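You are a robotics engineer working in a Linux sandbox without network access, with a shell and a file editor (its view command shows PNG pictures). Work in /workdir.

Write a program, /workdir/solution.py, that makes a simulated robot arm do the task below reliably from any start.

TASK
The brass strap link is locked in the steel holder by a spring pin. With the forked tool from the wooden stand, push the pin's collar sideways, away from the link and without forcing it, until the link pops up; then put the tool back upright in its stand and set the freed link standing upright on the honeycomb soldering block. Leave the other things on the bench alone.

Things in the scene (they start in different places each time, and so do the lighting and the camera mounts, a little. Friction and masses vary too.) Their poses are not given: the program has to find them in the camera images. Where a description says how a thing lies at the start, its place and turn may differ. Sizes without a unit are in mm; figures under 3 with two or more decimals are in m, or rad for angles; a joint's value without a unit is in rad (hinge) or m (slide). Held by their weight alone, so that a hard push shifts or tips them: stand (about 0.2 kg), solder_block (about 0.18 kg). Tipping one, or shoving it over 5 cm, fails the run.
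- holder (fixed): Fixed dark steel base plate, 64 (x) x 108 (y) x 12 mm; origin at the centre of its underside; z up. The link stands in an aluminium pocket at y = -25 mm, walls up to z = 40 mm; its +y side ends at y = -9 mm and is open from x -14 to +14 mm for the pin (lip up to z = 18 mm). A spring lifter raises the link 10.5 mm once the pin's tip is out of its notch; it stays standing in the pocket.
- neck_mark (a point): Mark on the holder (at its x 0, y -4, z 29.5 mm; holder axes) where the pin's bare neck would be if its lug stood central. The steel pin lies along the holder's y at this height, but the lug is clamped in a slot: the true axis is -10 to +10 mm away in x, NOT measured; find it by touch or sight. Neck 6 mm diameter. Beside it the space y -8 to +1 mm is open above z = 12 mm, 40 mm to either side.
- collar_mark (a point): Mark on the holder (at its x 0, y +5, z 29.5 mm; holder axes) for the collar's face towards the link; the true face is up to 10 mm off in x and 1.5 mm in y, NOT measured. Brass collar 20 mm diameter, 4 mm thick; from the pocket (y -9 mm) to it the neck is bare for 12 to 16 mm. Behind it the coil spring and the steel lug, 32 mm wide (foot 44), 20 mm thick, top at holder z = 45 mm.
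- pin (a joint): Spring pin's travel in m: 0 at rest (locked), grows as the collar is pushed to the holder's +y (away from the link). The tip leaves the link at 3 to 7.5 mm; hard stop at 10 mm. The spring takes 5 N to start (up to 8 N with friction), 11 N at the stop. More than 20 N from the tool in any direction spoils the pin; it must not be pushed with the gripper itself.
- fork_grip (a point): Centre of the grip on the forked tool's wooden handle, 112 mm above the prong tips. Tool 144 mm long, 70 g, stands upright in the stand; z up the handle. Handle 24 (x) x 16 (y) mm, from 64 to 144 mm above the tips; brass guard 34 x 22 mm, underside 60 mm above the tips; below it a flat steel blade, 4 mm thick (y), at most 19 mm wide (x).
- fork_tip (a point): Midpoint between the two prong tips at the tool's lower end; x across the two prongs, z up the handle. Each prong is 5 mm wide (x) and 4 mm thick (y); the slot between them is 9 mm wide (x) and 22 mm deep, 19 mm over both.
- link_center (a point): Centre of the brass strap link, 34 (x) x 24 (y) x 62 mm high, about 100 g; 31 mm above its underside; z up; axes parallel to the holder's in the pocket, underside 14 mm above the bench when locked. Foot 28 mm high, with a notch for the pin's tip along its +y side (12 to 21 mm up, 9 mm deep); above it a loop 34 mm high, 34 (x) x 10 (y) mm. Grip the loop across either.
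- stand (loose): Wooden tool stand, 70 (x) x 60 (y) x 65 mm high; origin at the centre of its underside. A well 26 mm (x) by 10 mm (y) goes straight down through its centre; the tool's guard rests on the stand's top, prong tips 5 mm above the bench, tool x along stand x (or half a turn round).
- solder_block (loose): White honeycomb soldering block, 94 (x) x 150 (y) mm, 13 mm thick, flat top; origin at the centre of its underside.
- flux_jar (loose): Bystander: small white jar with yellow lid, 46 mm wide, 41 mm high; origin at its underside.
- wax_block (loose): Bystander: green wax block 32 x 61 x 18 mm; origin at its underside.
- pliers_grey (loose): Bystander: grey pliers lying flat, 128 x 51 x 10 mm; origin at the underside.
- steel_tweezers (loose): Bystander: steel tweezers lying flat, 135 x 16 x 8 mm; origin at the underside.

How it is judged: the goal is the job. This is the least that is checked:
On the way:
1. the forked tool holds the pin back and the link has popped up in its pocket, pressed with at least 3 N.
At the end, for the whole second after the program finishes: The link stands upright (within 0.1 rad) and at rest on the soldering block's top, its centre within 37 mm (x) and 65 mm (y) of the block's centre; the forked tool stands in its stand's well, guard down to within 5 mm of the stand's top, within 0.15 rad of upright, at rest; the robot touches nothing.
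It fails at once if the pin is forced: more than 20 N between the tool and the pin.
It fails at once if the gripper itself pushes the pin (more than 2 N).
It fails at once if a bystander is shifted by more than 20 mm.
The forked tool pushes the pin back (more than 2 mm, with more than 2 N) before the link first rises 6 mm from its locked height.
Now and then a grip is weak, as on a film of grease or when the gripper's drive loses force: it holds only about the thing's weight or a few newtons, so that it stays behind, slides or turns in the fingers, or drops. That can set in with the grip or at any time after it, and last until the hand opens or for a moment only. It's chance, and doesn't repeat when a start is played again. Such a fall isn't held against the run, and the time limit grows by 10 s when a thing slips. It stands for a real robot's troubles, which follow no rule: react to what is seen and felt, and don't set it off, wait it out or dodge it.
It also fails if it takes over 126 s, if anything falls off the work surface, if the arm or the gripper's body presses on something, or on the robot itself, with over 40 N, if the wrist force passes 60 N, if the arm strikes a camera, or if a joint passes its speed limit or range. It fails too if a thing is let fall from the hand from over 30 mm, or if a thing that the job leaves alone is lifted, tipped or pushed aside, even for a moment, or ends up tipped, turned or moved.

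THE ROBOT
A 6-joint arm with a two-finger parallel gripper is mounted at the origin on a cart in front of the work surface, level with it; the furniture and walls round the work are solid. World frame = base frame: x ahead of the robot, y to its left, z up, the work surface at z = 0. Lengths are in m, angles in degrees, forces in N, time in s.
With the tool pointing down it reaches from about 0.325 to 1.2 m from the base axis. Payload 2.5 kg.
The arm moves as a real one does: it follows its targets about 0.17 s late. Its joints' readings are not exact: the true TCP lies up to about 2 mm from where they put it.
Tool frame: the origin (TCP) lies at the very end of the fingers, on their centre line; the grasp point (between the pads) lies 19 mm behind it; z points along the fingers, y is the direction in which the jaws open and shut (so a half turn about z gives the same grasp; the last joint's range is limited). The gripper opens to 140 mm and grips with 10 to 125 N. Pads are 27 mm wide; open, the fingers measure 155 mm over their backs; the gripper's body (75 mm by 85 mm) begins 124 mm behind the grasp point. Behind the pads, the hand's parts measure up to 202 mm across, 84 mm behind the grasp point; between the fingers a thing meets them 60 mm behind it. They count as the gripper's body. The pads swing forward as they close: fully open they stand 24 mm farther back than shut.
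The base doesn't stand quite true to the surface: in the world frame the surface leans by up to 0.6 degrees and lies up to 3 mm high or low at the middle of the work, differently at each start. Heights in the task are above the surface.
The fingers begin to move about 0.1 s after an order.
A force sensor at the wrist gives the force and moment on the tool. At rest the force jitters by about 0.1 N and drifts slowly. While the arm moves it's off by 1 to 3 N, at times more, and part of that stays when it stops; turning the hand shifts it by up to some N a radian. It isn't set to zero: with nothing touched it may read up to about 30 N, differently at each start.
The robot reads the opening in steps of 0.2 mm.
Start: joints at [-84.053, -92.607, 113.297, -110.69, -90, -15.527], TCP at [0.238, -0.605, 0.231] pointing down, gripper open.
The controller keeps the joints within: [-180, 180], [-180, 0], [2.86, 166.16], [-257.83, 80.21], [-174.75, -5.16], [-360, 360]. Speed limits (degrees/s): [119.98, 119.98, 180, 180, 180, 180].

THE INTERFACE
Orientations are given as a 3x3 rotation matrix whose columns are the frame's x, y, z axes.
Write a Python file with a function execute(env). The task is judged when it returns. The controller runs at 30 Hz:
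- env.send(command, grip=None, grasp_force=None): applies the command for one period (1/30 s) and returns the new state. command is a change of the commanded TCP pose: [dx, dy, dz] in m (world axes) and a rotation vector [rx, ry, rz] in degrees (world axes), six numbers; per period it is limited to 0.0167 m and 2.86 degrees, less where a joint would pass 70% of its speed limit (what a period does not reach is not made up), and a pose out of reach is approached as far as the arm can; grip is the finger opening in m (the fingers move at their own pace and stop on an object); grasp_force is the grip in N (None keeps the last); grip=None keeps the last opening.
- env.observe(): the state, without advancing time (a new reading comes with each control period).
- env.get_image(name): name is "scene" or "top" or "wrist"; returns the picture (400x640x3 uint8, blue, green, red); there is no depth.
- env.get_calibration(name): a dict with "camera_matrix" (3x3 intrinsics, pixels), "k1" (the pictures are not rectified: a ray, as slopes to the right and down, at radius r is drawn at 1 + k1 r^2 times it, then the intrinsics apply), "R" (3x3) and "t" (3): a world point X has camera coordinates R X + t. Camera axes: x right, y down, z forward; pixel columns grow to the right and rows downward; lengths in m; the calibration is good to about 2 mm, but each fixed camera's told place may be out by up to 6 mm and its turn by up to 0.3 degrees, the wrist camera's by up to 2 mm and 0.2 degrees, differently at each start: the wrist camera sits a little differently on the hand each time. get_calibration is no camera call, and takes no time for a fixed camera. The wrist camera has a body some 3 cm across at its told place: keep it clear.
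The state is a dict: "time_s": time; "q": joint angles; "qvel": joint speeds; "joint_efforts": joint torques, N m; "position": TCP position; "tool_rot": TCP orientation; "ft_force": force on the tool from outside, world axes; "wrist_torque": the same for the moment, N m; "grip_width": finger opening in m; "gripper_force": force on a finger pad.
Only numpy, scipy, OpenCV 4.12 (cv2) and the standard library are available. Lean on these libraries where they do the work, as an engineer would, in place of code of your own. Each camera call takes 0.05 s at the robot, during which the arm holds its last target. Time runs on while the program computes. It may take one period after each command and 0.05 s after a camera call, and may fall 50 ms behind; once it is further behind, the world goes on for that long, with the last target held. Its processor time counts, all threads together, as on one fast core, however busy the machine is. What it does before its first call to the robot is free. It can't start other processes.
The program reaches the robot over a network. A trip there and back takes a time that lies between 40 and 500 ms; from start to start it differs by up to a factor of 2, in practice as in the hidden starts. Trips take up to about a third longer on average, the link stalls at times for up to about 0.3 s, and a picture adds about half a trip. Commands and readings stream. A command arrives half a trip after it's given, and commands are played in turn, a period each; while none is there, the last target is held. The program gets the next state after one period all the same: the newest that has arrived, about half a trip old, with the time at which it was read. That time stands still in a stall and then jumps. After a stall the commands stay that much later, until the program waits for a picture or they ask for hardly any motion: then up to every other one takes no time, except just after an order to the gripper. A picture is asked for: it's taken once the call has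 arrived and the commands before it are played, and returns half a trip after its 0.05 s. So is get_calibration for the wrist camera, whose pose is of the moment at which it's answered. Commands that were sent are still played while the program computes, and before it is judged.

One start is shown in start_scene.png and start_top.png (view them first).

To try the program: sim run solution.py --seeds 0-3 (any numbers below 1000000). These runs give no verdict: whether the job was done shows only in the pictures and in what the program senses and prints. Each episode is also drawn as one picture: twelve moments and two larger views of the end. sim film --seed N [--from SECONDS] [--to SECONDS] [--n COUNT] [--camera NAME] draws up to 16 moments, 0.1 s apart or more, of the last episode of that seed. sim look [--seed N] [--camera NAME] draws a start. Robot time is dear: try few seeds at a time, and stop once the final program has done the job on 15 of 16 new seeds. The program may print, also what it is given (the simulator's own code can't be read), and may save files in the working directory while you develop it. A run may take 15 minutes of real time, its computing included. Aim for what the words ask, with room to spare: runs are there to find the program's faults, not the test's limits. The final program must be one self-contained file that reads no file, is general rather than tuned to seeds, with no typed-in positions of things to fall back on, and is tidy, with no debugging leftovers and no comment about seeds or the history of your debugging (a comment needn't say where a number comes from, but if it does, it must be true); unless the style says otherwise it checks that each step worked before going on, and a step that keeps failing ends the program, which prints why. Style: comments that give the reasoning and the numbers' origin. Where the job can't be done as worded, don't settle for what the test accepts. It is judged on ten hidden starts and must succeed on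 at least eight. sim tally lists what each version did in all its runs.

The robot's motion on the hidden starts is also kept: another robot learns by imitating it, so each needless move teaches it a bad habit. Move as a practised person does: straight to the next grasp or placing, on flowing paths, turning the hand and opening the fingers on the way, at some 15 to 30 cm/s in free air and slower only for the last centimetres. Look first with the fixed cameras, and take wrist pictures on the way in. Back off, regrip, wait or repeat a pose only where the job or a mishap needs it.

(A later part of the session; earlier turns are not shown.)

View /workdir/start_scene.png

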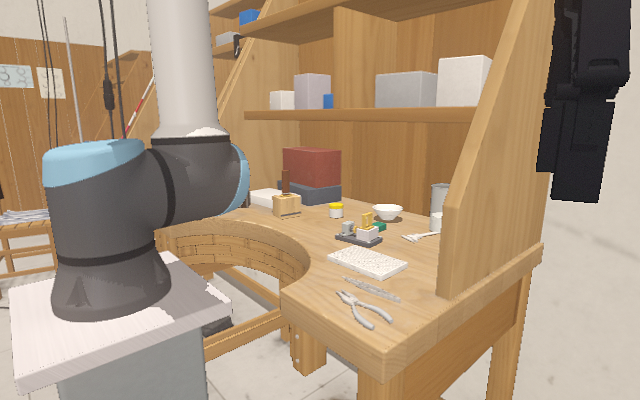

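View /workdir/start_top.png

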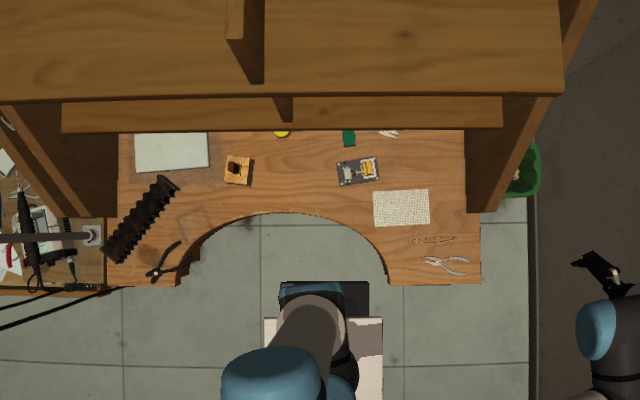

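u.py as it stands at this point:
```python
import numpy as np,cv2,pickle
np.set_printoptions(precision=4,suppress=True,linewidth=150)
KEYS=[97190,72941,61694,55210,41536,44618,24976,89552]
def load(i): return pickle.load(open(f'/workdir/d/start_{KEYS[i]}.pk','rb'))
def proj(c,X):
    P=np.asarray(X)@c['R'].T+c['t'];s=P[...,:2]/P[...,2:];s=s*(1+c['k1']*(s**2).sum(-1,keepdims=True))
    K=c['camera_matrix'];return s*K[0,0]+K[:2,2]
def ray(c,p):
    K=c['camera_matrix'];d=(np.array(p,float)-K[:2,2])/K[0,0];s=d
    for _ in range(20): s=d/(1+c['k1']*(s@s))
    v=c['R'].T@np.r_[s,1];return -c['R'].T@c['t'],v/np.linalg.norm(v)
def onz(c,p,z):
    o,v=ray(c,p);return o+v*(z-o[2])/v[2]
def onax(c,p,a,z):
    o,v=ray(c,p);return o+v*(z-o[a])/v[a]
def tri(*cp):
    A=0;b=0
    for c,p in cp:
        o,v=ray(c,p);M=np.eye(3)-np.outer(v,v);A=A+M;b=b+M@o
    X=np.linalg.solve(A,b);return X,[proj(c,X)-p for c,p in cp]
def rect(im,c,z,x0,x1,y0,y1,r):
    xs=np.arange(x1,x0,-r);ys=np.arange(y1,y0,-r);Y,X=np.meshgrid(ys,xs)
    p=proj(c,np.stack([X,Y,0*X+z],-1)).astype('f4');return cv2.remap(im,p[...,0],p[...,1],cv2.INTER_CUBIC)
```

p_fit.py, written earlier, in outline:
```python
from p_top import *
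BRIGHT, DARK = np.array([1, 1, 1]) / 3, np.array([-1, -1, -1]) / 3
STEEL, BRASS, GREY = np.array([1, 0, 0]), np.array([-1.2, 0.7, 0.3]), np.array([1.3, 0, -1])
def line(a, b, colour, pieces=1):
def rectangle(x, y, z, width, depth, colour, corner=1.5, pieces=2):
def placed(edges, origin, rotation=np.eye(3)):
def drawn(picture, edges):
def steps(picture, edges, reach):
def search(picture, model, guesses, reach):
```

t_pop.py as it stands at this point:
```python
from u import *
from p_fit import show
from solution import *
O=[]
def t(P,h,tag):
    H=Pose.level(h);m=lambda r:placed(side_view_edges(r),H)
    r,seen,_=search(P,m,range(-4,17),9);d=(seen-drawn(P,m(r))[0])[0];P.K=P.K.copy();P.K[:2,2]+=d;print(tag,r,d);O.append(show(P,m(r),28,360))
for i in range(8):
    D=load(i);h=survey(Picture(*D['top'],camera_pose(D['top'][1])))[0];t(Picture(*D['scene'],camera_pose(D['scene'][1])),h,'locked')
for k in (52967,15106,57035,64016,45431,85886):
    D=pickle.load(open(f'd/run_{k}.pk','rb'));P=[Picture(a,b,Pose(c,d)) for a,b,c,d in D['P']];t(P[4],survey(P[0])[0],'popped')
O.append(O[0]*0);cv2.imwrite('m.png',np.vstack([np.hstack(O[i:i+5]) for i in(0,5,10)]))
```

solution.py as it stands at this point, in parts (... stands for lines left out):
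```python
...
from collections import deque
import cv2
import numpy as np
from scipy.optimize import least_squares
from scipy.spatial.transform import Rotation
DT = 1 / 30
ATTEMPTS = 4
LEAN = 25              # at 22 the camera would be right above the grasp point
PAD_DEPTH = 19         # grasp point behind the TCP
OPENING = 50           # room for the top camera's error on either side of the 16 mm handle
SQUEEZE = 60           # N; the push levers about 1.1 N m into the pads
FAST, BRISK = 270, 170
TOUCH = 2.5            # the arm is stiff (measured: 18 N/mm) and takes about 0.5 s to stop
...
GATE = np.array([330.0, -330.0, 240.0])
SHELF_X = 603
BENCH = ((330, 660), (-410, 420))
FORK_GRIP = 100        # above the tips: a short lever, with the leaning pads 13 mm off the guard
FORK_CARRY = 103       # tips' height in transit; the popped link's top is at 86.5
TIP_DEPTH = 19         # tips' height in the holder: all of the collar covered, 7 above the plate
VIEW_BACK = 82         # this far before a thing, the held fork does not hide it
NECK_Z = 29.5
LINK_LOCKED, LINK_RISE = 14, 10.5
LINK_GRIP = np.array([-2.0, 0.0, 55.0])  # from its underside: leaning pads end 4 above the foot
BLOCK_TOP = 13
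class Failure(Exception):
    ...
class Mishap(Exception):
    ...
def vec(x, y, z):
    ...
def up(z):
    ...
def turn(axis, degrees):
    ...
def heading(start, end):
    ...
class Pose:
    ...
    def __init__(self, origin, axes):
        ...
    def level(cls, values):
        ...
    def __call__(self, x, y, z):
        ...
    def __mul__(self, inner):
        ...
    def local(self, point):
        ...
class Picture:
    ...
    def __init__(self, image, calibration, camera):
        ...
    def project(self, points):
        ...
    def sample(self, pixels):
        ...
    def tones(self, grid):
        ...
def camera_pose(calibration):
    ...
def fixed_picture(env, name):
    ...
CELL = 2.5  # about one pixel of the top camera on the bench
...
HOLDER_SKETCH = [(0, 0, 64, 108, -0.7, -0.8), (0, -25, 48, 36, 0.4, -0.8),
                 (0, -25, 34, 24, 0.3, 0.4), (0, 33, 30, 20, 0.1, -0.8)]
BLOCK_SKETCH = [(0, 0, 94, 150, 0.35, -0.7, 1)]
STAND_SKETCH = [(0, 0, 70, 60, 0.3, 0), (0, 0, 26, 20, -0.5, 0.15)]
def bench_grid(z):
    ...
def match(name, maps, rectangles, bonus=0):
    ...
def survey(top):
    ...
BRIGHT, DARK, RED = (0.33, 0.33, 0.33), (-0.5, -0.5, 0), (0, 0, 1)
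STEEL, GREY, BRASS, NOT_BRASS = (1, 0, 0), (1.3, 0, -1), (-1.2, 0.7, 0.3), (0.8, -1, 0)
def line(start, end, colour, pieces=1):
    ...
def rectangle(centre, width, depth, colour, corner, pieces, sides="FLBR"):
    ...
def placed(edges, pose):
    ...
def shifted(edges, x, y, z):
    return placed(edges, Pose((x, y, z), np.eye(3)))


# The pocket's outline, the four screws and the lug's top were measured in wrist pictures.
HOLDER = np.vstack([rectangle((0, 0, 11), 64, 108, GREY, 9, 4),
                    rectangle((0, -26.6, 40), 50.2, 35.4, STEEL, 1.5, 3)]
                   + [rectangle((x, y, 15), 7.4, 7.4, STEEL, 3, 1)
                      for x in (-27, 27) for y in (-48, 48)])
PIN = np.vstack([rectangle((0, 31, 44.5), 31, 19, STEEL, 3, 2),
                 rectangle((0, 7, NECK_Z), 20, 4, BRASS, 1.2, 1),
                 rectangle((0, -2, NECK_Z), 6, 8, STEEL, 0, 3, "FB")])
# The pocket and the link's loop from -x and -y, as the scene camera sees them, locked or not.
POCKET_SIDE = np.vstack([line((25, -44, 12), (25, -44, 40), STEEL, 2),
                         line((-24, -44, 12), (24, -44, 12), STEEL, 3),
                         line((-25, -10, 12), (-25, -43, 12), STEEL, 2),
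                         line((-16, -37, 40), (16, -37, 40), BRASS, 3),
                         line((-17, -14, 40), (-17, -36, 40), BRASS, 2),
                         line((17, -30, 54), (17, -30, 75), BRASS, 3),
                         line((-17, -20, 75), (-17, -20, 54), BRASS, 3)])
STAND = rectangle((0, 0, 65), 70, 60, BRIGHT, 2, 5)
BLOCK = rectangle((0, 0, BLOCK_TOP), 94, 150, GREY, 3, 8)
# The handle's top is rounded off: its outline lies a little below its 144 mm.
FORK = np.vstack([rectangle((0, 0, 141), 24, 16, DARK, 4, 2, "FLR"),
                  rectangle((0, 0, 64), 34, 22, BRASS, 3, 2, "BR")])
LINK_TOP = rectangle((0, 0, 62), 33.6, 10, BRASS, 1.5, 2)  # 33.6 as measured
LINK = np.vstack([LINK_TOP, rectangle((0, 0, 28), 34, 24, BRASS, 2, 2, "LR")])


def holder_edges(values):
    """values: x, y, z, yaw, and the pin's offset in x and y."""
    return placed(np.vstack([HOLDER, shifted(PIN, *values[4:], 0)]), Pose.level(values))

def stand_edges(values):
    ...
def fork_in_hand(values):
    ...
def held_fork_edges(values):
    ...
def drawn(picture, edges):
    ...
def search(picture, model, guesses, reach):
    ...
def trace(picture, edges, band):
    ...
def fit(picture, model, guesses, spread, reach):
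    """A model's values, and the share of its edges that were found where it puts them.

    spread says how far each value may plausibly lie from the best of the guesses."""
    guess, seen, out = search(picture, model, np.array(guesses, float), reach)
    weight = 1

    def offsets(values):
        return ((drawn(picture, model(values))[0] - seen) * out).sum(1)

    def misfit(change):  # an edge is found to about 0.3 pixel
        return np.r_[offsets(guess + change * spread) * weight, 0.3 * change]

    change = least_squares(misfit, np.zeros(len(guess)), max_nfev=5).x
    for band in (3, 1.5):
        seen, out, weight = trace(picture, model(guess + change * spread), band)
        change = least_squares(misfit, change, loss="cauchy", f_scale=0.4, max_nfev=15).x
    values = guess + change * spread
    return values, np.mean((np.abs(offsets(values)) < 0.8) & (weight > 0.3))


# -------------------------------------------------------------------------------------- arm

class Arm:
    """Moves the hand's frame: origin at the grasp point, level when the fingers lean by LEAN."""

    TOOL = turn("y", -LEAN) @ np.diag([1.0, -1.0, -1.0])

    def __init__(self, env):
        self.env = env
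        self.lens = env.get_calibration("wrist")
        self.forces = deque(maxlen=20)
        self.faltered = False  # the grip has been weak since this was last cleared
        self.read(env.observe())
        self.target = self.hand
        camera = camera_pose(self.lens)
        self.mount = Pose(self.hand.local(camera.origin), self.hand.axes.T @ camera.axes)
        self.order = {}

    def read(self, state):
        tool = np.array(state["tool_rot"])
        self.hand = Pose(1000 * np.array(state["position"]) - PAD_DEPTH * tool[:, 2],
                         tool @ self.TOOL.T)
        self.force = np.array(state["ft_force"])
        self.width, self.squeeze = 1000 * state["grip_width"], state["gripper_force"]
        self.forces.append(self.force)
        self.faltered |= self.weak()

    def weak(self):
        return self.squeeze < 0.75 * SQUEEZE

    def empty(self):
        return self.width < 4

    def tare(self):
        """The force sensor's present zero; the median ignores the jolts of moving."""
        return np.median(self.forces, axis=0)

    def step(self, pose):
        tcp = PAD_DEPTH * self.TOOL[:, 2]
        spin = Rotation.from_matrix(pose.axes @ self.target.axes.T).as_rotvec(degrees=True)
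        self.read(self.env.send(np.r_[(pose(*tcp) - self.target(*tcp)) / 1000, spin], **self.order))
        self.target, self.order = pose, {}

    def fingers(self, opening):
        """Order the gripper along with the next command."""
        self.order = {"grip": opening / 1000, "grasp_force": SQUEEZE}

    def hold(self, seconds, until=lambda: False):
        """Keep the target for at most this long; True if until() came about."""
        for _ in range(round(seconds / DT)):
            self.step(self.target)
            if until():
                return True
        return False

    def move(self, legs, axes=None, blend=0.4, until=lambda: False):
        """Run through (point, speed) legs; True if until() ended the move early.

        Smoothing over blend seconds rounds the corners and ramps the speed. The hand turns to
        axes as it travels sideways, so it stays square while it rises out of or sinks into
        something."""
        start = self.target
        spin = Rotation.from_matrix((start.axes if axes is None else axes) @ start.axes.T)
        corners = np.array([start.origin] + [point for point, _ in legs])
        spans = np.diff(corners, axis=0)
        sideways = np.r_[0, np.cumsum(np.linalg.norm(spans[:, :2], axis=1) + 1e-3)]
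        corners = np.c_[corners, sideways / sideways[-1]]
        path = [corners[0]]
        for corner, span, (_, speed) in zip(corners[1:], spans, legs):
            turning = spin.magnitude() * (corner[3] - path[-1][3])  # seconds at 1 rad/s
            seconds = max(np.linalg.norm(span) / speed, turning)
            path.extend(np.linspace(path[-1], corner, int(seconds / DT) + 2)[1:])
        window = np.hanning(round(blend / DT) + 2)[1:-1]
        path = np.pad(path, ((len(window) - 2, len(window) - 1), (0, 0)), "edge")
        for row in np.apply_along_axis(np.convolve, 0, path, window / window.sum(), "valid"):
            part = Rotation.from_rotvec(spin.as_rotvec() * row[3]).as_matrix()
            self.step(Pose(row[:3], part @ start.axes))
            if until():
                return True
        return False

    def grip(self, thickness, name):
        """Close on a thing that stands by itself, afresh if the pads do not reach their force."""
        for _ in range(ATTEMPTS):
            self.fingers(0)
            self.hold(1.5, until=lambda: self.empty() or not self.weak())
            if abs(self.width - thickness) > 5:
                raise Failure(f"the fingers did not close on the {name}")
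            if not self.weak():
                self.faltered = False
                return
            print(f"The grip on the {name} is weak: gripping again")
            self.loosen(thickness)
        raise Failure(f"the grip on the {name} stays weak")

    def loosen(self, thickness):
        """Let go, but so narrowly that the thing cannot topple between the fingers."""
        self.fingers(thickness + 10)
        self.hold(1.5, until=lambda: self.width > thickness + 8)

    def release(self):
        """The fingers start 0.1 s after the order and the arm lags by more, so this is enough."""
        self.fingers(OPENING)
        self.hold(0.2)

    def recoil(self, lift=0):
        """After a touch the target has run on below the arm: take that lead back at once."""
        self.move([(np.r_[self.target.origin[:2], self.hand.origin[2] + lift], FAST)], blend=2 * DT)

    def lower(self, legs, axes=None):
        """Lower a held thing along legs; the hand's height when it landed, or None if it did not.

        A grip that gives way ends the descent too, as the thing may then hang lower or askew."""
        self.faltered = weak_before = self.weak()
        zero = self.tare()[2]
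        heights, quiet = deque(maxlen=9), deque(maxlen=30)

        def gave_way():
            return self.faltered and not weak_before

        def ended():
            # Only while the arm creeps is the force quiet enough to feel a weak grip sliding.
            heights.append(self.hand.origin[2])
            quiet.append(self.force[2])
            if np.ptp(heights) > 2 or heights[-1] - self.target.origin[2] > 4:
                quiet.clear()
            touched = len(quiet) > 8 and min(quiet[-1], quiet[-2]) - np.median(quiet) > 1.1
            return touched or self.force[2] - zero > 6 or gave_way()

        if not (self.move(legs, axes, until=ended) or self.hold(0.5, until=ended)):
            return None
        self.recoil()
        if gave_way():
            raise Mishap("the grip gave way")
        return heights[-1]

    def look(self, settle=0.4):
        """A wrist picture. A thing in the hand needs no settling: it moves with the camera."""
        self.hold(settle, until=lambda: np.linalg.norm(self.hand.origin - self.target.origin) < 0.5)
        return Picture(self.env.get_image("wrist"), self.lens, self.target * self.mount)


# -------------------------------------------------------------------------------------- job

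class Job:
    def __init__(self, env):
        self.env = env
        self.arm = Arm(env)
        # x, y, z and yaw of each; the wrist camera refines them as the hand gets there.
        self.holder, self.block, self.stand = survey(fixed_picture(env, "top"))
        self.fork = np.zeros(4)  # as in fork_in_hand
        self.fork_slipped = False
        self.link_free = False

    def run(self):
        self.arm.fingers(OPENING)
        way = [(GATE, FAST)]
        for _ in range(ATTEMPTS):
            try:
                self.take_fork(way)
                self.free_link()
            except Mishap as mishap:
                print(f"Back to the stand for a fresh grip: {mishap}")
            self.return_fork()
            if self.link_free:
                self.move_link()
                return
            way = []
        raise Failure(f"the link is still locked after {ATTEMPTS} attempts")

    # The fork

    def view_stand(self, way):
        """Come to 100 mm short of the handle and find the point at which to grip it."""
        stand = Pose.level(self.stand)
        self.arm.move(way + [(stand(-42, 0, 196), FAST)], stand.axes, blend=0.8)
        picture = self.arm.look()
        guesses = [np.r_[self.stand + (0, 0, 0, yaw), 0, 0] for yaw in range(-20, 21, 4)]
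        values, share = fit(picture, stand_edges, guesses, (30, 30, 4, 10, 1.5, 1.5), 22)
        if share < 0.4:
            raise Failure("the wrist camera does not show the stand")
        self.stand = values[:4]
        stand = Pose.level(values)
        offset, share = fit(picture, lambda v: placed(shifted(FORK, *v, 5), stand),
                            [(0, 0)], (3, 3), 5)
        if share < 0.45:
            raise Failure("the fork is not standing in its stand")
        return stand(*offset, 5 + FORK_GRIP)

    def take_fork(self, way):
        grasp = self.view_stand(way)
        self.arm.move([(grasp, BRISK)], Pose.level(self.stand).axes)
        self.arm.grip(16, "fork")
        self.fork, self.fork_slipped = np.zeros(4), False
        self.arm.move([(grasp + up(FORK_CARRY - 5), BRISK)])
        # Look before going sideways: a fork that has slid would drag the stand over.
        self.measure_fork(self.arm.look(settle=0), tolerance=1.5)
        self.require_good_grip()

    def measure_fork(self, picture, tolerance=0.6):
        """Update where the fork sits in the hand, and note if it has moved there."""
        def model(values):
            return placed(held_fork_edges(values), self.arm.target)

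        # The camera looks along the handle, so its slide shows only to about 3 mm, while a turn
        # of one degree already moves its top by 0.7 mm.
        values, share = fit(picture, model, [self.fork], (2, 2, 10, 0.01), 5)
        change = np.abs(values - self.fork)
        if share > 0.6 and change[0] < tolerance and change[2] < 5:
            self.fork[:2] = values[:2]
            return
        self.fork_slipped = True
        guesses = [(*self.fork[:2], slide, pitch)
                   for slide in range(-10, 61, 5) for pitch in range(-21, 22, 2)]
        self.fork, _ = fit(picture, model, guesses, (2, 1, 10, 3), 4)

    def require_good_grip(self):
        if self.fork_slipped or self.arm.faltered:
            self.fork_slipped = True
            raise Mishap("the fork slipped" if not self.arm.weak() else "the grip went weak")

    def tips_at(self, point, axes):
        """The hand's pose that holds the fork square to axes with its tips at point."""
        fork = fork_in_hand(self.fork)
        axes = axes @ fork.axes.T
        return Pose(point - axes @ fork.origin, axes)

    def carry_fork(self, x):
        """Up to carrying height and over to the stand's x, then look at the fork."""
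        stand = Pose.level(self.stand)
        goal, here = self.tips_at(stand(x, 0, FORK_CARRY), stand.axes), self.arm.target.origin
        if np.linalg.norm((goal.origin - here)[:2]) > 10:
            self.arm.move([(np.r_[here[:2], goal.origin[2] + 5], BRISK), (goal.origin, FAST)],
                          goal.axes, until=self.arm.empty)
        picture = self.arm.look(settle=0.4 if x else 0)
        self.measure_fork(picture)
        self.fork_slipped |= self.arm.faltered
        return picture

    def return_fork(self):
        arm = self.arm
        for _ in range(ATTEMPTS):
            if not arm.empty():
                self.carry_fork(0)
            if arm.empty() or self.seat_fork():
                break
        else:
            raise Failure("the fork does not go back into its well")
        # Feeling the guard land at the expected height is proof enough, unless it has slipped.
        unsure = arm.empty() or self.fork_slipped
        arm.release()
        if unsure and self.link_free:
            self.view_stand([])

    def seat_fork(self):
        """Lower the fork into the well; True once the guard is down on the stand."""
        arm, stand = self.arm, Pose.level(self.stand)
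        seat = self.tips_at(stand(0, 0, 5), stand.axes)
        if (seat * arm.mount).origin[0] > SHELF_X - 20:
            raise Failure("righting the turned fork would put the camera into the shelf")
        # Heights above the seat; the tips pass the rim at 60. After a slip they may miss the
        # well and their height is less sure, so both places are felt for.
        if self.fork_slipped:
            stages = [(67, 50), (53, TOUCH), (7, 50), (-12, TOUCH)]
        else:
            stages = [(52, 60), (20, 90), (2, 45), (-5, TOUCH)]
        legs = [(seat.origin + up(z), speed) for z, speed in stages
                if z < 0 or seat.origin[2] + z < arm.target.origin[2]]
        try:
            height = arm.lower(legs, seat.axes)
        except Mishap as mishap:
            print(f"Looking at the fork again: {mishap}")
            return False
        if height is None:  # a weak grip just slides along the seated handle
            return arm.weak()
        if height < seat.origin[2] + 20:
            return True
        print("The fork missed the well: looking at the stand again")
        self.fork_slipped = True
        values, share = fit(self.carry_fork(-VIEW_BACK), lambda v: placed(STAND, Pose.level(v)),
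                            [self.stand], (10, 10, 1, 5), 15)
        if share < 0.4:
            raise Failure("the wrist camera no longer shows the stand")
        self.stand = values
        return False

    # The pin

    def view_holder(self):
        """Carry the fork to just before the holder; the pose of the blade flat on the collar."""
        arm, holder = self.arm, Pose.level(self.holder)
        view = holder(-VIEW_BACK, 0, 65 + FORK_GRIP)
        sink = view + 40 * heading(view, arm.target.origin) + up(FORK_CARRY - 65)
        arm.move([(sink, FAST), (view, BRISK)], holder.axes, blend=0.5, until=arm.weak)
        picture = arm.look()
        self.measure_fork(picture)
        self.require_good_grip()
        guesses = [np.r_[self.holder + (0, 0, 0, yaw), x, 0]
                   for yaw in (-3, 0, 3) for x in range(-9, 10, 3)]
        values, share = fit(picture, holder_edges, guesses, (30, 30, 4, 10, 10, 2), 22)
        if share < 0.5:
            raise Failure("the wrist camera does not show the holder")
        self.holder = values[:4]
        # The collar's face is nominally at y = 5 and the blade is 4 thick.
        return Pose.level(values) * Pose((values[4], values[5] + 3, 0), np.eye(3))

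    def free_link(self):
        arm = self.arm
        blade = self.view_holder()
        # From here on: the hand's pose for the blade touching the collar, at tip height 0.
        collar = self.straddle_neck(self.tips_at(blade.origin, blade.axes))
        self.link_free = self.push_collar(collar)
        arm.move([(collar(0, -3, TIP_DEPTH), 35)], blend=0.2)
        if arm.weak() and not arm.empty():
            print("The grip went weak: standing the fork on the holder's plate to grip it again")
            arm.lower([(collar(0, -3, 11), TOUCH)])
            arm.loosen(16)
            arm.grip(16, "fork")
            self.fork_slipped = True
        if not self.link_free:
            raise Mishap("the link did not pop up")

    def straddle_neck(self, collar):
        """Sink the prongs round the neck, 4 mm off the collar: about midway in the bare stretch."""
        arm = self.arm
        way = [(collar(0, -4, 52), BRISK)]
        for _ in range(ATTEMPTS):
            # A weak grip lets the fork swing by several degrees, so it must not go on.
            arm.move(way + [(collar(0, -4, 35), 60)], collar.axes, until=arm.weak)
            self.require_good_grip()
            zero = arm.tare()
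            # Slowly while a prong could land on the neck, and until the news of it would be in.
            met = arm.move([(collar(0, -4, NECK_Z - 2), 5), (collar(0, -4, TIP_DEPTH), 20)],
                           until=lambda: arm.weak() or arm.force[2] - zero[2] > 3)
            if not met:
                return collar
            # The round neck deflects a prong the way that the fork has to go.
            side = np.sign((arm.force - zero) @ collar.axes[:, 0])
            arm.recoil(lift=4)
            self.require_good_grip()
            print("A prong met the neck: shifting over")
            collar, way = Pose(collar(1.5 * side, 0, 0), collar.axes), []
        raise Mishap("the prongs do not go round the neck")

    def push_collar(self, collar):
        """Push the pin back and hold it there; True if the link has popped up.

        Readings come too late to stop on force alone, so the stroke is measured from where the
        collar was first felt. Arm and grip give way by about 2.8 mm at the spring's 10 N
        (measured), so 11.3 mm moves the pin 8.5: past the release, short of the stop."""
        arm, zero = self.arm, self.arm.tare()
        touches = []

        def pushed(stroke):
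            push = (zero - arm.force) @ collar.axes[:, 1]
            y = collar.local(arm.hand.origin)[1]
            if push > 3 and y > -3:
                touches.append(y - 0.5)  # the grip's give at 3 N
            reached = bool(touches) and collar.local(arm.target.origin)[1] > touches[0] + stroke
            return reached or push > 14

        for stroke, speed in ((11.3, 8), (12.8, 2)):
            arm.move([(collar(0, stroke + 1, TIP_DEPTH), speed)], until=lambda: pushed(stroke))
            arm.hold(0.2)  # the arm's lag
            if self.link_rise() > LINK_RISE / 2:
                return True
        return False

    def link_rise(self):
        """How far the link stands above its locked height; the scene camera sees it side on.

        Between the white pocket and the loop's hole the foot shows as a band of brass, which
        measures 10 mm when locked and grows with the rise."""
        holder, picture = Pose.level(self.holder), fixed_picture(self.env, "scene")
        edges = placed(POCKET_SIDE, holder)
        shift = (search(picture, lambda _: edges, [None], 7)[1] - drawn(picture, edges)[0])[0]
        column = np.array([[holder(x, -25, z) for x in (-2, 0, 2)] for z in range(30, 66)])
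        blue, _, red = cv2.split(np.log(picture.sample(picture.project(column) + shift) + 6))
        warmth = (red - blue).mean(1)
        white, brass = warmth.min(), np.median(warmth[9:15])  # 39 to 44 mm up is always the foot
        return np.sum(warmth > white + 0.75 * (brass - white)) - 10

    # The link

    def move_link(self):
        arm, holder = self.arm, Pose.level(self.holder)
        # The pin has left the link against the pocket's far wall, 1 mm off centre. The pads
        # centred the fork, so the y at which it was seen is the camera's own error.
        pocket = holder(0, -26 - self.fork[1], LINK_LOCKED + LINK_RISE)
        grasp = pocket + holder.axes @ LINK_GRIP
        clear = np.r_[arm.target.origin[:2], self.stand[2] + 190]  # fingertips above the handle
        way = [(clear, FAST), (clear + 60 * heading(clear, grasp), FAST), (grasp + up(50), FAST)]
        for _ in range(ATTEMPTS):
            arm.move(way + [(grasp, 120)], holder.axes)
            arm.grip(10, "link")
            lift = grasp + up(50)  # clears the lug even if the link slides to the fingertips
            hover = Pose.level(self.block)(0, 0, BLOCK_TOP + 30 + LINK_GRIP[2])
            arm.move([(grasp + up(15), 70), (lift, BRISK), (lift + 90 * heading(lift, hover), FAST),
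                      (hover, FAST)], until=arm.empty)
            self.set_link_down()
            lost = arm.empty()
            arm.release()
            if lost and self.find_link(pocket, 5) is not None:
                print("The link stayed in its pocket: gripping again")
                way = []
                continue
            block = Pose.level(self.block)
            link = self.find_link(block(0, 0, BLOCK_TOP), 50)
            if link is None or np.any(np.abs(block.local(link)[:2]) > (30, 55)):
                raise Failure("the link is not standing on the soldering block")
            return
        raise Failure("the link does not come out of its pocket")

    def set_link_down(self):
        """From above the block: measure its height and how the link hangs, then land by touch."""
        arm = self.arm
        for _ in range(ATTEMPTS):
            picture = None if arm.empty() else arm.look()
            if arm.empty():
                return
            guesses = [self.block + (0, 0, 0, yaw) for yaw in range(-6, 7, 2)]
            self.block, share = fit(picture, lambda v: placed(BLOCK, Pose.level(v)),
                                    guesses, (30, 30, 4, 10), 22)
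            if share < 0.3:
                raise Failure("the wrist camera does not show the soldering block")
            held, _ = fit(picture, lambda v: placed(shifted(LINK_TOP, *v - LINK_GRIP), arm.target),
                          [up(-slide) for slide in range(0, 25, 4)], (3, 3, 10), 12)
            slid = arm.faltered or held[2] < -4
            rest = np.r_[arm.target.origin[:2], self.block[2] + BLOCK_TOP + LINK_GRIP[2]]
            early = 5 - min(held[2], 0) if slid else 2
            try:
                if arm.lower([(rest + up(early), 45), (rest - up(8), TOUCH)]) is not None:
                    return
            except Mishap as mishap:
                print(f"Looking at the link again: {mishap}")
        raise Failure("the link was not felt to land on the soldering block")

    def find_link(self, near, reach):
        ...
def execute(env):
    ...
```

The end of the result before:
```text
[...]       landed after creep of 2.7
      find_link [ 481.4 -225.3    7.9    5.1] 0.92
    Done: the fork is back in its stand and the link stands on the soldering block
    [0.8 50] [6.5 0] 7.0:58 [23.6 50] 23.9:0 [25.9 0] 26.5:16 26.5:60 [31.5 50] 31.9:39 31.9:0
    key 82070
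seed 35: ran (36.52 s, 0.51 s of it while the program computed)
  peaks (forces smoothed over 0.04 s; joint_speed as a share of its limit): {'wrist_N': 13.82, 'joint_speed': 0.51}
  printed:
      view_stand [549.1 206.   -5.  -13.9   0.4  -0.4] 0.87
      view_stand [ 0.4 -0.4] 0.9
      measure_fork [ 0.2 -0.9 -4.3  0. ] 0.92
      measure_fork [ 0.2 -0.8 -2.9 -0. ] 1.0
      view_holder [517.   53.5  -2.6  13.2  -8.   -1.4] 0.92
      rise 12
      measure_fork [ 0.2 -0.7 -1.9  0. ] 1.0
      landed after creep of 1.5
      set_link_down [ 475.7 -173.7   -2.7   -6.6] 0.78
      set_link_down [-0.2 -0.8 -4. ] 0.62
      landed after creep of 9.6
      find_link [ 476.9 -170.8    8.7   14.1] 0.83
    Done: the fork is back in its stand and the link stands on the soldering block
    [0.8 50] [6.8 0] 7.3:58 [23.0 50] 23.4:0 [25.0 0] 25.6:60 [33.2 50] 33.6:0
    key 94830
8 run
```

```bash
cd /workdir; python3 - <<'E'
s=open('solution.py').read()
def rep(a,b):
    global s
    assert a in s,a
    s=s.replace(a,b)
def sec(a,b,new):
    global s
    i=s.index(a);j=s.index(b,i);s=s[:i]+new+s[j:]
rep('tolerance=1.5)','tolerance=(2, 7))')
rep('''tolerance=0.6):
        """Update where the fork sits in the hand, and note if it has moved there."""
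''','''tolerance=(0.6, 4)):
        """Update where the fork sits in the hand; beyond tolerance (x, slide) it has slipped."""
        if self.arm.empty():
            return

''')
rep('''        change = np.abs(values - self.fork)
        if share > 0.6 and change[0] < tolerance and change[2] < 5:
            self.fork[:2] = values[:2]
            return
''','''        if share > 0.7 and np.all(np.abs(values - self.fork_seen)[[0, 2]] < tolerance):
            self.fork[:2], self.fork_seen = values[:2], values
            return
''')
rep('''(2, 1, 10, 3), 4)
''','''(2, 1, 10, 3), 4)
        self.fork_seen = self.fork.copy()
''')
rep('''        self.fork = np.zeros(4)  # as in fork_in_hand
''','''        # As in fork_in_hand: the values in use, and those that the last picture gave.
        self.fork, self.fork_seen = np.zeros(4), np.zeros(4)
''')
rep('self.fork, self.fork_slipped = np.zeros(4), False','self.fork, self.fork_seen, self.fork_slipped = np.zeros(4), np.zeros(4), False')
rep('return self.faltered and not weak_before','return self.empty() or (self.faltered and not weak_before)')
rep('33.6, 10, BRASS, 1.5, 2)  # 33.6 as measured','33.4, 10, BRASS, 1.5, 2)  # it measures 33.4 in the pictures')
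rep('LINK = np.vstack([LINK_TOP, rectangle((0, 0, 28), 34, 24, BRASS, 2, 2, "LR")])','''LINK = np.vstack([rectangle((0, 0, 62), 34, 10, BRASS, 1.5, 2, "F"),  # its outline from behind
                  rectangle((0, 0, 28), 34, 24, BRASS, 2, 3, "LR"),
                  line((17, -11, 28), (17, -7, 28), BRASS), line((17, 8, 28), (17, 11, 28), BRASS),
                  line((16, 5, 62), (12, 5, 62), BRASS), line((12, -5, 62), (16, -5, 62), BRASS)])''')
sec('            hover = Pose.level','    def set_link_down','''            # So low that a link which slides from here lands while still between the pads.
            hover = Pose.level(self.block)(0, 0, BLOCK_TOP + 25 + LINK_GRIP[2])
            arm.move([(grasp + up(15), 70), (lift, BRISK), (lift + 90 * heading(lift, hover), FAST),
                      (hover, FAST)], until=arm.empty)
            self.set_link_down()
            arm.release()
            if self.link_arrived(pocket):
                return
            print("The link stayed in its pocket: gripping again")
            way = []
        raise Failure("the link does not come out of its pocket")

    def link_arrived(self, pocket):
        """True if the link stands on the block, False if in its pocket; the nearer goes first."""
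        block = Pose.level(self.block)
        spots = [(block(0, 0, BLOCK_TOP), 50), (pocket, 5)]
        spots.sort(key=lambda spot: np.linalg.norm(spot[0] - self.arm.hand.origin))
        for spot, reach in spots:
            link = self.find_link(spot, reach)
            if link is not None and spot is pocket:
                return False
            if link is not None and np.all(np.abs(block.local(link)[:2]) < (32, 60)):
                return True
        raise Failure("the link stands neither on the soldering block nor in its pocket")

''')
open('solution.py','w').write(s)
E
cat > inj.py <<'E'

_pend=[];_fake=[0];_rs=_Rec.send
def _send(s,c,**k):
    if k.get('grip',0)>0:_fake[0]=0
    if _pend:
        g=_pend.pop(0)
        if g is not None and not k:k=dict(grip=g,grasp_force=60)
    r=_rs(s,c,**k)
    return dict(r,gripper_force=min(r['gripper_force'],20)) if _fake[0] else r
_Rec.send=_send
def hook(name,nth,delay,w,n):
    f=getattr(Job,name);cnt=[0]
    def g(s,*a,**k):
        cnt[0]+=1
        if cnt[0]==nth:
            print('INJECT',name)
            if w:_pend.extend([None]*delay+[w/1e3]*n+[0])
            else:_fake[0]=1
        return f(s,*a,**k)
    setattr(Job,name,g)
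E
(cat solution.py rec.py inj.py; echo "hook('straddle_neck',1,3,16.1,1);hook('push_collar',1,0,0,0);hook('set_link_down',1,16,10.2,2)") > dev.py; sim run dev.py --seeds 36 | grep -v drawn
(cat solution.py rec.py inj.py; echo "hook('view_holder',1,12,16.2,2);hook('seat_fork',2,3,16.2,2)") > dev.py; sim run dev.py --seeds 38 | grep -v drawn
(cat solution.py; cat <<'E'
def pc(s,collar):
    a=s.arm;a.hold(.6);z=a.tare();o=[]
    for d in(1,-1):
        t=lambda:(z-a.force)@collar.axes[:,0]*d>1
        a.move([(collar(4*d,-4,19),2.5)],until=t,blend=.15) or a.hold(.6,until=t);o.append(collar.local(a.hand.origin)[0])
    print('centre %.2f gap %.2f'%(np.mean(o),o[0]-o[1]),s.fork.round(2));raise Failure('probe end')
Job.push_collar=pc
E
) > dev2.py; sim run dev2.py --seeds 28,30,26,1 | grep -v drawn
```

```text
seed 36: ran (97.61 s, 1.11 s of it while the program computed)
  peaks (forces smoothed over 0.04 s; joint_speed as a share of its limit): {'wrist_N': 14.97, 'joint_speed': 0.34}
  printed:
      view_stand [ 481.2 -164.5   -1.7   -2.8    0.2   -0. ] 0.97
      view_stand [ 0.2 -0. ] 0.9
      measure_fork [-0.8 -1.2 -1.5 -0. ] 1.0
      measure_fork [-0.8 -1.3 -3.  -0. ] 1.0
      view_holder [539.3 -49.8  -1.9  -2.4   4.1   0.1] 0.85
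    INJECT straddle_neck
    Back to the stand for a fresh grip: the grip went weak
      measure_fork [-0.8 -1.3 -2.2 -0. ] 0.92
      landed after creep of 6.7
      view_stand [ 481.1 -164.5   -2.3   -2.9    1.4   -0.2] 0.97
      view_stand [ 1.4 -0.2] 0.9
      measure_fork [-0.6 -1.3 -2.9 -0. ] 1.0
      measure_fork [-0.6 -1.3 -2.9 -0. ] 1.0
      view_holder [539.2 -49.8  -2.   -2.3   4.    0. ] 0.87
    INJECT push_collar
      rise 1
      rise 1
    The grip went weak: standing the fork on the holder's plate to grip it again
      landed after creep of -0.3
    Back to the stand for a fresh grip: the link did not pop up
      measure_fork [-0.3 -1.3 -3.6 -0. ] 1.0
      landed after creep of 6.5
      view_stand [ 481.1 -164.5   -2.3   -2.9    1.2   -0.1] 0.97
      view_stand [ 1.2 -0.1] 0.9
      measure_fork [-0.7 -1.3 -2.6 -0. ] 1.0
      measure_fork [-0.6 -1.3 -2.9 -0. ] 1.0
      view_holder [539.3 -49.8  -2.   -2.3   4.    0. ] 0.79
      rise 1
      rise 1
    Back to the stand for a fresh grip: the link did not pop up
      measure_fork [-0.6 -1.3 -2.9 -0. ] 1.0
      landed after creep of 1.6
      view_stand [ 481.1 -164.6   -2.3   -2.9    1.1   -0.1] 0.97
      view_stand [ 1.2 -0.1] 0.9
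      measure_fork [-0.9 -1.2 -1.7 -0. ] 0.92
      measure_fork [-0.8 -1.3 -3.1 -0. ] 1.0
      view_holder [539.3 -49.8  -2.1  -2.4   4.   -0. ] 0.79
      rise 1
      rise 1
    Back to the stand for a fresh grip: the link did not pop up
      measure_fork [-0.8 -1.3 -3.6 -0. ] 0.92
      landed after creep of 1.6
    Stopped: the link is still locked after 4 attempts
    [0.8 50] [5.3 0] 6.0:58 [9.7 16] [9.7 0] 10.1:30 10.2:58 [22.5 50] 23.0:11 23.0:0 [25.7 0] 26.2:58 [42.0 26] 42.4:0 [42.5 0] 42.9:58 [55.6 50] 56.0:11 56.1:0 [58.8 0] 59.3:58 [75.6 50] 76.0:0 [78.8 0] 79.3:24 79.3:58 [95.6 50]
    key 89115
1 run
seed 38: ran (82.47 s, 0.89 s of it while the program computed)
  peaks (forces smoothed over 0.04 s; joint_speed as a share of its limit): {'wrist_N': 16.22, 'joint_speed': 0.44}
  printed:
      view_stand [508.2 184.4  -6.1  -7.5  -0.3   0.1] 0.9
      view_stand [-0.3  0.1] 1.0
      measure_fork [-0.5 -0.9 -2.9 -0. ] 0.92
    INJECT view_holder
      measure_fork [-2.4 -0.7 11.4  0. ] 0.75
      measure_fork [-0.8 -0.7 11.6  3.5] 1.0
    Back to the stand for a fresh grip: the grip went weak
      measure_fork [-0.9 -0.7 11.9  3.5] 1.0
      landed after creep of 6.1
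      view_stand [507.5 184.5  -4.1  -7.5   0.5   0.7] 0.97
      view_stand [0.5 0.7] 0.9
      measure_fork [ 0.4 -0.9 -1.  -0. ] 0.92
      measure_fork [ 0.4 -0.9 -1.2 -0. ] 0.92
      view_holder [554.3   3.7  -1.8   4.    8.9  -1.2] 0.89
    Back to the stand for a fresh grip: the grip went weak
      measure_fork [ 0.4 -1.  -1.9 -0. ] 1.0
    INJECT seat_fork
      landed after creep of 18.4
      view_stand [507.7 184.5  -5.3  -7.4   0.1   0.8] 0.97
      view_stand [0.1 0.8] 0.9
      measure_fork [-0.1 -0.9 -2.2 -0. ] 0.92
      measure_fork [ 0.  -0.9 -1.9 -0. ] 0.92
      view_holder [554.3   3.7  -1.7   4.1   8.8  -1.2] 0.85
      rise 11
      measure_fork [-0.  -0.9 -2.  -0. ] 1.0
      landed after creep of 1.4
      set_link_down [ 513.9 -249.5    0.9    5.7] 0.75
      set_link_down [-1.1 -1.2 -1. ] 0.62
      landed after creep of 3.1
      find_link [ 520.6 -243.8   13.7    4.4] 1.0
    Done: the fork is back in its stand and the link stands on the soldering block
    [1.0 50] [7.0 0] 7.6:58 [9.7 16] [9.8 16] [9.8 0] 10.2:0 10.3:58 10.6:18 10.6:10 11.4:60 [23.8 50] 24.5:0 [27.2 0] 27.8:58 32.5:32 [34.6 16] [34.7 16] [34.7 0] 35.2:0 35.2:59 35.7:31 [50.1 50] 50.6:0 [53.7 0] 54.3:23 54.3:58 [70.8 50] 71.3:0 [73.0 0] 73.6:60 [79.0 50] 79.5:8
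    key 15698
1 run
seed 28: ran (18.19 s, 0.26 s of it while the program computed)
  peaks (forces smoothed over 0.04 s; joint_speed as a share of its limit): {'wrist_N': 7.41, 'joint_speed': 0.26}
  printed:
    centre -0.22 gap 0.57 [-0.66  0.3   0.    0.  ]
    Stopped: probe end
seed 30: ran (16.6 s, 0.28 s of it while the program computed)
  peaks (forces smoothed over 0.04 s; joint_speed as a share of its limit): {'wrist_N': 5.69, 'joint_speed': 0.29}
  printed:
    centre -0.19 gap 0.51 [-0.98 -0.36  0.    0.  ]
    Stopped: probe end
seed 26: ran (19.56 s, 0.26 s of it while the program computed)
  peaks (forces smoothed over 0.04 s; joint_speed as a share of its limit): {'wrist_N': 6.1, 'joint_speed': 0.48}
  printed:
    centre -0.26 gap 3.56 [0.65 0.07 0.   0.  ]
    Stopped: probe end
seed 1: ran (26.65 s, 0.39 s of it while the program computed)
  peaks (forces smoothed over 0.04 s; joint_speed as a share of its limit): {'wrist_N': 5.41, 'joint_speed': 0.49}
  printed:
    Back to the stand for a fresh grip: the grip went weak
    Looking at the fork again: the grip gave way
    centre -0.03 gap 3.56 [0.37 0.78 0.   0.  ]
    Stopped: probe end
4 run
```

```bash
cd /workdir; cat > t_pop.py <<'E'
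from u import *
from p_fit import show
from solution import *
O=[]
for k,h in((89115,[539.2,-49.8,-2,-2.3]),(12319,[554.2,103.3,-.3,-4.8]),(85861,[517.7,-64.8,-3.6,10.7])):
    D=pickle.load(open(f'd/run_{k}.pk','rb'));j=[p[0] for p in D['pics']].index('scene');a,b,c,d=D['P'][j];P=Picture(a,b,Pose(c,d));H=Pose.level(h)
    e=placed(POCKET_SIDE,H);sh=(search(P,lambda _:e,[None],7)[1]-drawn(P,e)[0])[0];P.K=P.K.copy();P.K[:2,2]+=sh
    col=np.array([[H(x,-25,z) for x in(-2,0,2)] for z in range(30,66)]);b,_,r=cv2.split(np.log(P.sample(P.project(col))+6));print(sh,(r-b).mean(1).round(2))
    O.append(show(P,np.vstack([e,line(col[0,1],col[-1,1],RED)]),28,560))
cv2.imwrite('m.png',np.hstack(O))
E
python3 t_pop.py
```

View /workdir/m.png

```text
[-1. -6.] [0.46 0.48 0.57 0.69 0.81 0.89 0.96 0.92 0.86 0.82 0.85 0.89 0.94 0.93 0.92 0.8  0.65 0.54 0.49 0.47 0.45 0.44 0.44 0.44 0.44 0.44 0.44 0.44 0.44
 0.45 0.45 0.46 0.46 0.47 0.47 0.47]
[-1.  1.] [-0.01 -0.02 -0.02 -0.03 -0.03 -0.03  0.05  0.23  0.59  0.88  0.89  0.91  0.9   0.89  0.89  0.88  0.87  0.86  0.82  0.77  0.74  0.73  0.77  0.83
  0.79  0.63  0.51  0.4   0.24 -0.1  -0.44 -0.41 -0.38 -0.37 -0.36 -0.35]
[ 0. -1.] [-0.03 -0.03  0.01  0.17  0.46  0.78  0.84  0.86  0.84  0.82  0.8   0.8   0.8   0.8   0.79  0.78  0.78  0.76  0.75  0.75  0.77  0.78  0.75  0.72
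  0.7   0.7   0.7   0.66  0.62  0.58  0.53  0.49  0.47  0.45  0.45  0.45]
```

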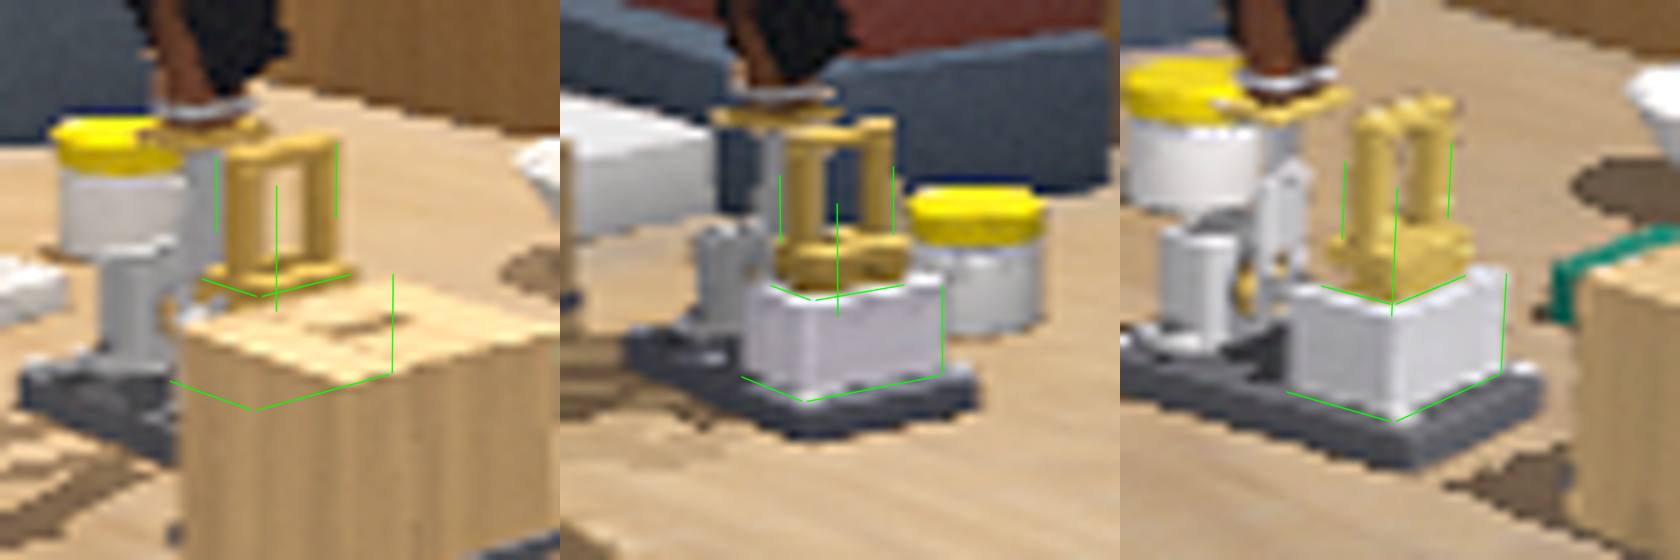

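```bash
cd /workdir; python3 - <<'E'
s=open('solution.py').read()
def rep(a,b):
    global s
    assert a in s,a
    s=s.replace(a,b)
def sec(a,b,new):
    global s
    i=s.index(a);j=s.index(b,i);s=s[:i]+new+s[j:]
sec("# The pocket and the link's loop","STAND = rectangle",'''# Plate, pocket and the link's loop from -x and -y, as the scene camera sees them, locked or not.
HOLDER_SIDE = np.vstack([line((-32, 50, 0), (-32, -50, 0), DARK, 4),
                         line((-28, -54, 0), (28, -54, 0), DARK, 2),
                         line((25, -44, 12), (25, -44, 40), STEEL, 2),
                         line((-24, -44, 12), (24, -44, 12), STEEL, 3),
                         line((-25, -10, 12), (-25, -43, 12), STEEL, 2),
                         line((-16, -37, 40), (16, -37, 40), BRASS, 2),
                         line((17, -30, 54), (17, -30, 75), BRASS, 3),
                         line((-17, -22, 75), (-17, -22, 54), BRASS, 3)])
HANDLE_FOOT = line((-10, -8, 69), (6, -8, 69), DARK, 4)  # dark wood on a bright ferrule
''')
sec('''            if self.link_rise() >''','    # The link\n','''            self.pop_seen = self.link_popped()
            if self.pop_seen:
                return True
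        # The longer stroke ends at the pin's stop, so its tip is out whatever the camera shows.
        return bool(touches) and not arm.faltered and (zero - arm.force) @ collar.axes[:, 1] > 9

    def link_popped(self):
        """Whether the scene camera, which sees the link side on, shows its foot raised.

        Sight lines through the loop at z = 49 to 53 pass over a locked foot and end on a popped
        one. The stand may hide the pocket, so the fork helps to register the picture."""
        holder, picture = Pose.level(self.holder), fixed_picture(self.env, "scene")
        edges = np.vstack([placed(HOLDER_SIDE, holder),
                           placed(HANDLE_FOOT, self.arm.target * fork_in_hand(self.fork))])
        shift = (search(picture, lambda _: edges, [None], 7)[1] - drawn(picture, edges)[0])[0]

        def warmth(xs, zs):
            points = np.array([[holder(x, -25, z) for x in xs] for z in zs])
            blue, _, red = cv2.split(np.log(picture.sample(picture.project(points) + shift) + 6))
            return np.median(red - blue)

        # The bench behind measures about half as warm as the brass of the loop's two posts.
        return warmth((-2, 0, 2), range(49, 54)) > 0.75 * warmth((-13, 13), range(58, 72, 2))

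''')
rep('self.link_free = False\n','self.link_free = self.pop_seen = False\n')
rep('''            arm.grip(10, "link")
''','''            arm.grip(10, "link")
            if not self.pop_seen:
                self.tug_link()
''')
rep('''    def link_arrived''','''    def tug_link(self):
        """Try gently whether a link that was not seen to pop comes up freely."""
        arm, zero = self.arm, self.arm.tare()
        if arm.move([(arm.target.origin + up(4), 1.5)], until=lambda: zero[2] - arm.force[2] > 8):
            arm.release()
            raise Failure("the link is still locked although the pin was pushed to its stop")

    def link_arrived''')
rep('''        if self.fork_slipped or self.arm.faltered:
            self.fork_slipped = True
            raise Mishap("the fork slipped" if not self.arm.weak() else "the grip went weak")''','''        if self.arm.faltered:
            raise Mishap("the grip went weak")
        if self.fork_slipped:
            raise Mishap("the fork moved in the fingers")''')
rep('        self.fork_slipped |= self.arm.faltered\n','')
rep('unsure = arm.empty() or self.fork_slipped','unsure = arm.faltered or self.fork_slipped')
rep('''            print(f"Looking at the fork again: {mishap}")
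''','''            print(f"Looking at the fork again: {mishap}")
            self.fork_slipped = True
''')
rep('(20, 90), (2, 45), (-5, TOUCH)]','(20, 90), (5 if arm.faltered else 2, 45), (-5, TOUCH)]')
open('solution.py','w').write(s)
E
cat > t_pop.py <<'E'
from u import *
import glob
from p_fit import show
from types import SimpleNamespace as NS
src=open('solution.py').read().replace('> 0.75 * warmth((-13, 13), range(58, 72, 2))','/ warmth((-13, 13), range(58, 72, 2)),edges,shift');exec(src)
O=[]
def t(P,h,T):
    global fixed_picture
    fixed_picture=lambda *a:P
    r,e,sh=Job.link_popped(NS(holder=h,env=0,fork=np.zeros(4),arm=NS(target=T)));P.K=P.K.copy();P.K[:2,2]+=sh;O.append(show(P,e,30,300));return round(float(r),2)
o=[]
for D in map(load,range(8)):
    h=survey(Picture(*D['top'],camera_pose(D['top'][1])))[0];o.append(t(Picture(*D['scene'],camera_pose(D['scene'][1])),h,Pose.level(h+(0,8,119,0))))
print(o);o=[];O=[];L=[]
for f in sorted(glob.glob('d/run_[0-9]*')):
    D=pickle.load(open(f,'rb'))
    if len(D['P'][0])!=4: continue
    P=[Picture(a,b,Pose(c,d)) for a,b,c,d in D['P']];j=[p[0] for p in D['pics']].index('scene');s=D['pics'][j][3];h,b,_=survey(P[0])
    h=fit(P[j-1],holder_edges,[np.r_[h+(0,0,0,y),x,0] for y in(-3,0,3) for x in range(-9,10,3)],(30,30,4,10,10,2),22)[0][:4]
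    o.append(t(P[j],h,Pose(1000*s['position']-19*s['tool_rot'][:,2],s['tool_rot']@Arm.TOOL.T)))
    s=D['pics'][-1][3];T=Pose(1000*s['position']-19*s['tool_rot'][:,2],s['tool_rot']@Arm.TOOL.T)
    L.append(round(float(fit(P[-1],lambda v:placed(LINK,Pose.level(v)),[np.r_[T(28,0,-118),h[3]+y] for y in(-12,-6,0,6,12)],(30,30,1,5),50)[1]),2))
print(o);print(L);O+=[O[0]*0]*(-len(O)%6);cv2.imwrite('m.png',np.vstack([np.hstack(O[i:i+6]) for i in range(0,len(O),6)]))
E
python3 t_pop.py
```

View /workdir/m.png

```text
[0.53, 0.6, 0.04, 0.14, 0.51, 0.44, 0.53, 0.59]
[0.92, 0.91, 1.02, 0.84, 0.92, 0.92, 0.91, 0.89, 0.92, 1.01, 0.95, 0.96, 1.02, 0.86, 0.97, 0.76, 0.97, 0.95]
[1.0, 1.0, 1.0, 1.0, 1.0, 0.92, 1.0, 1.0, 1.0, 1.0, 1.0, 1.0, 0.92, 0.92, 0.33, 0.5, 1.0, 1.0]
```

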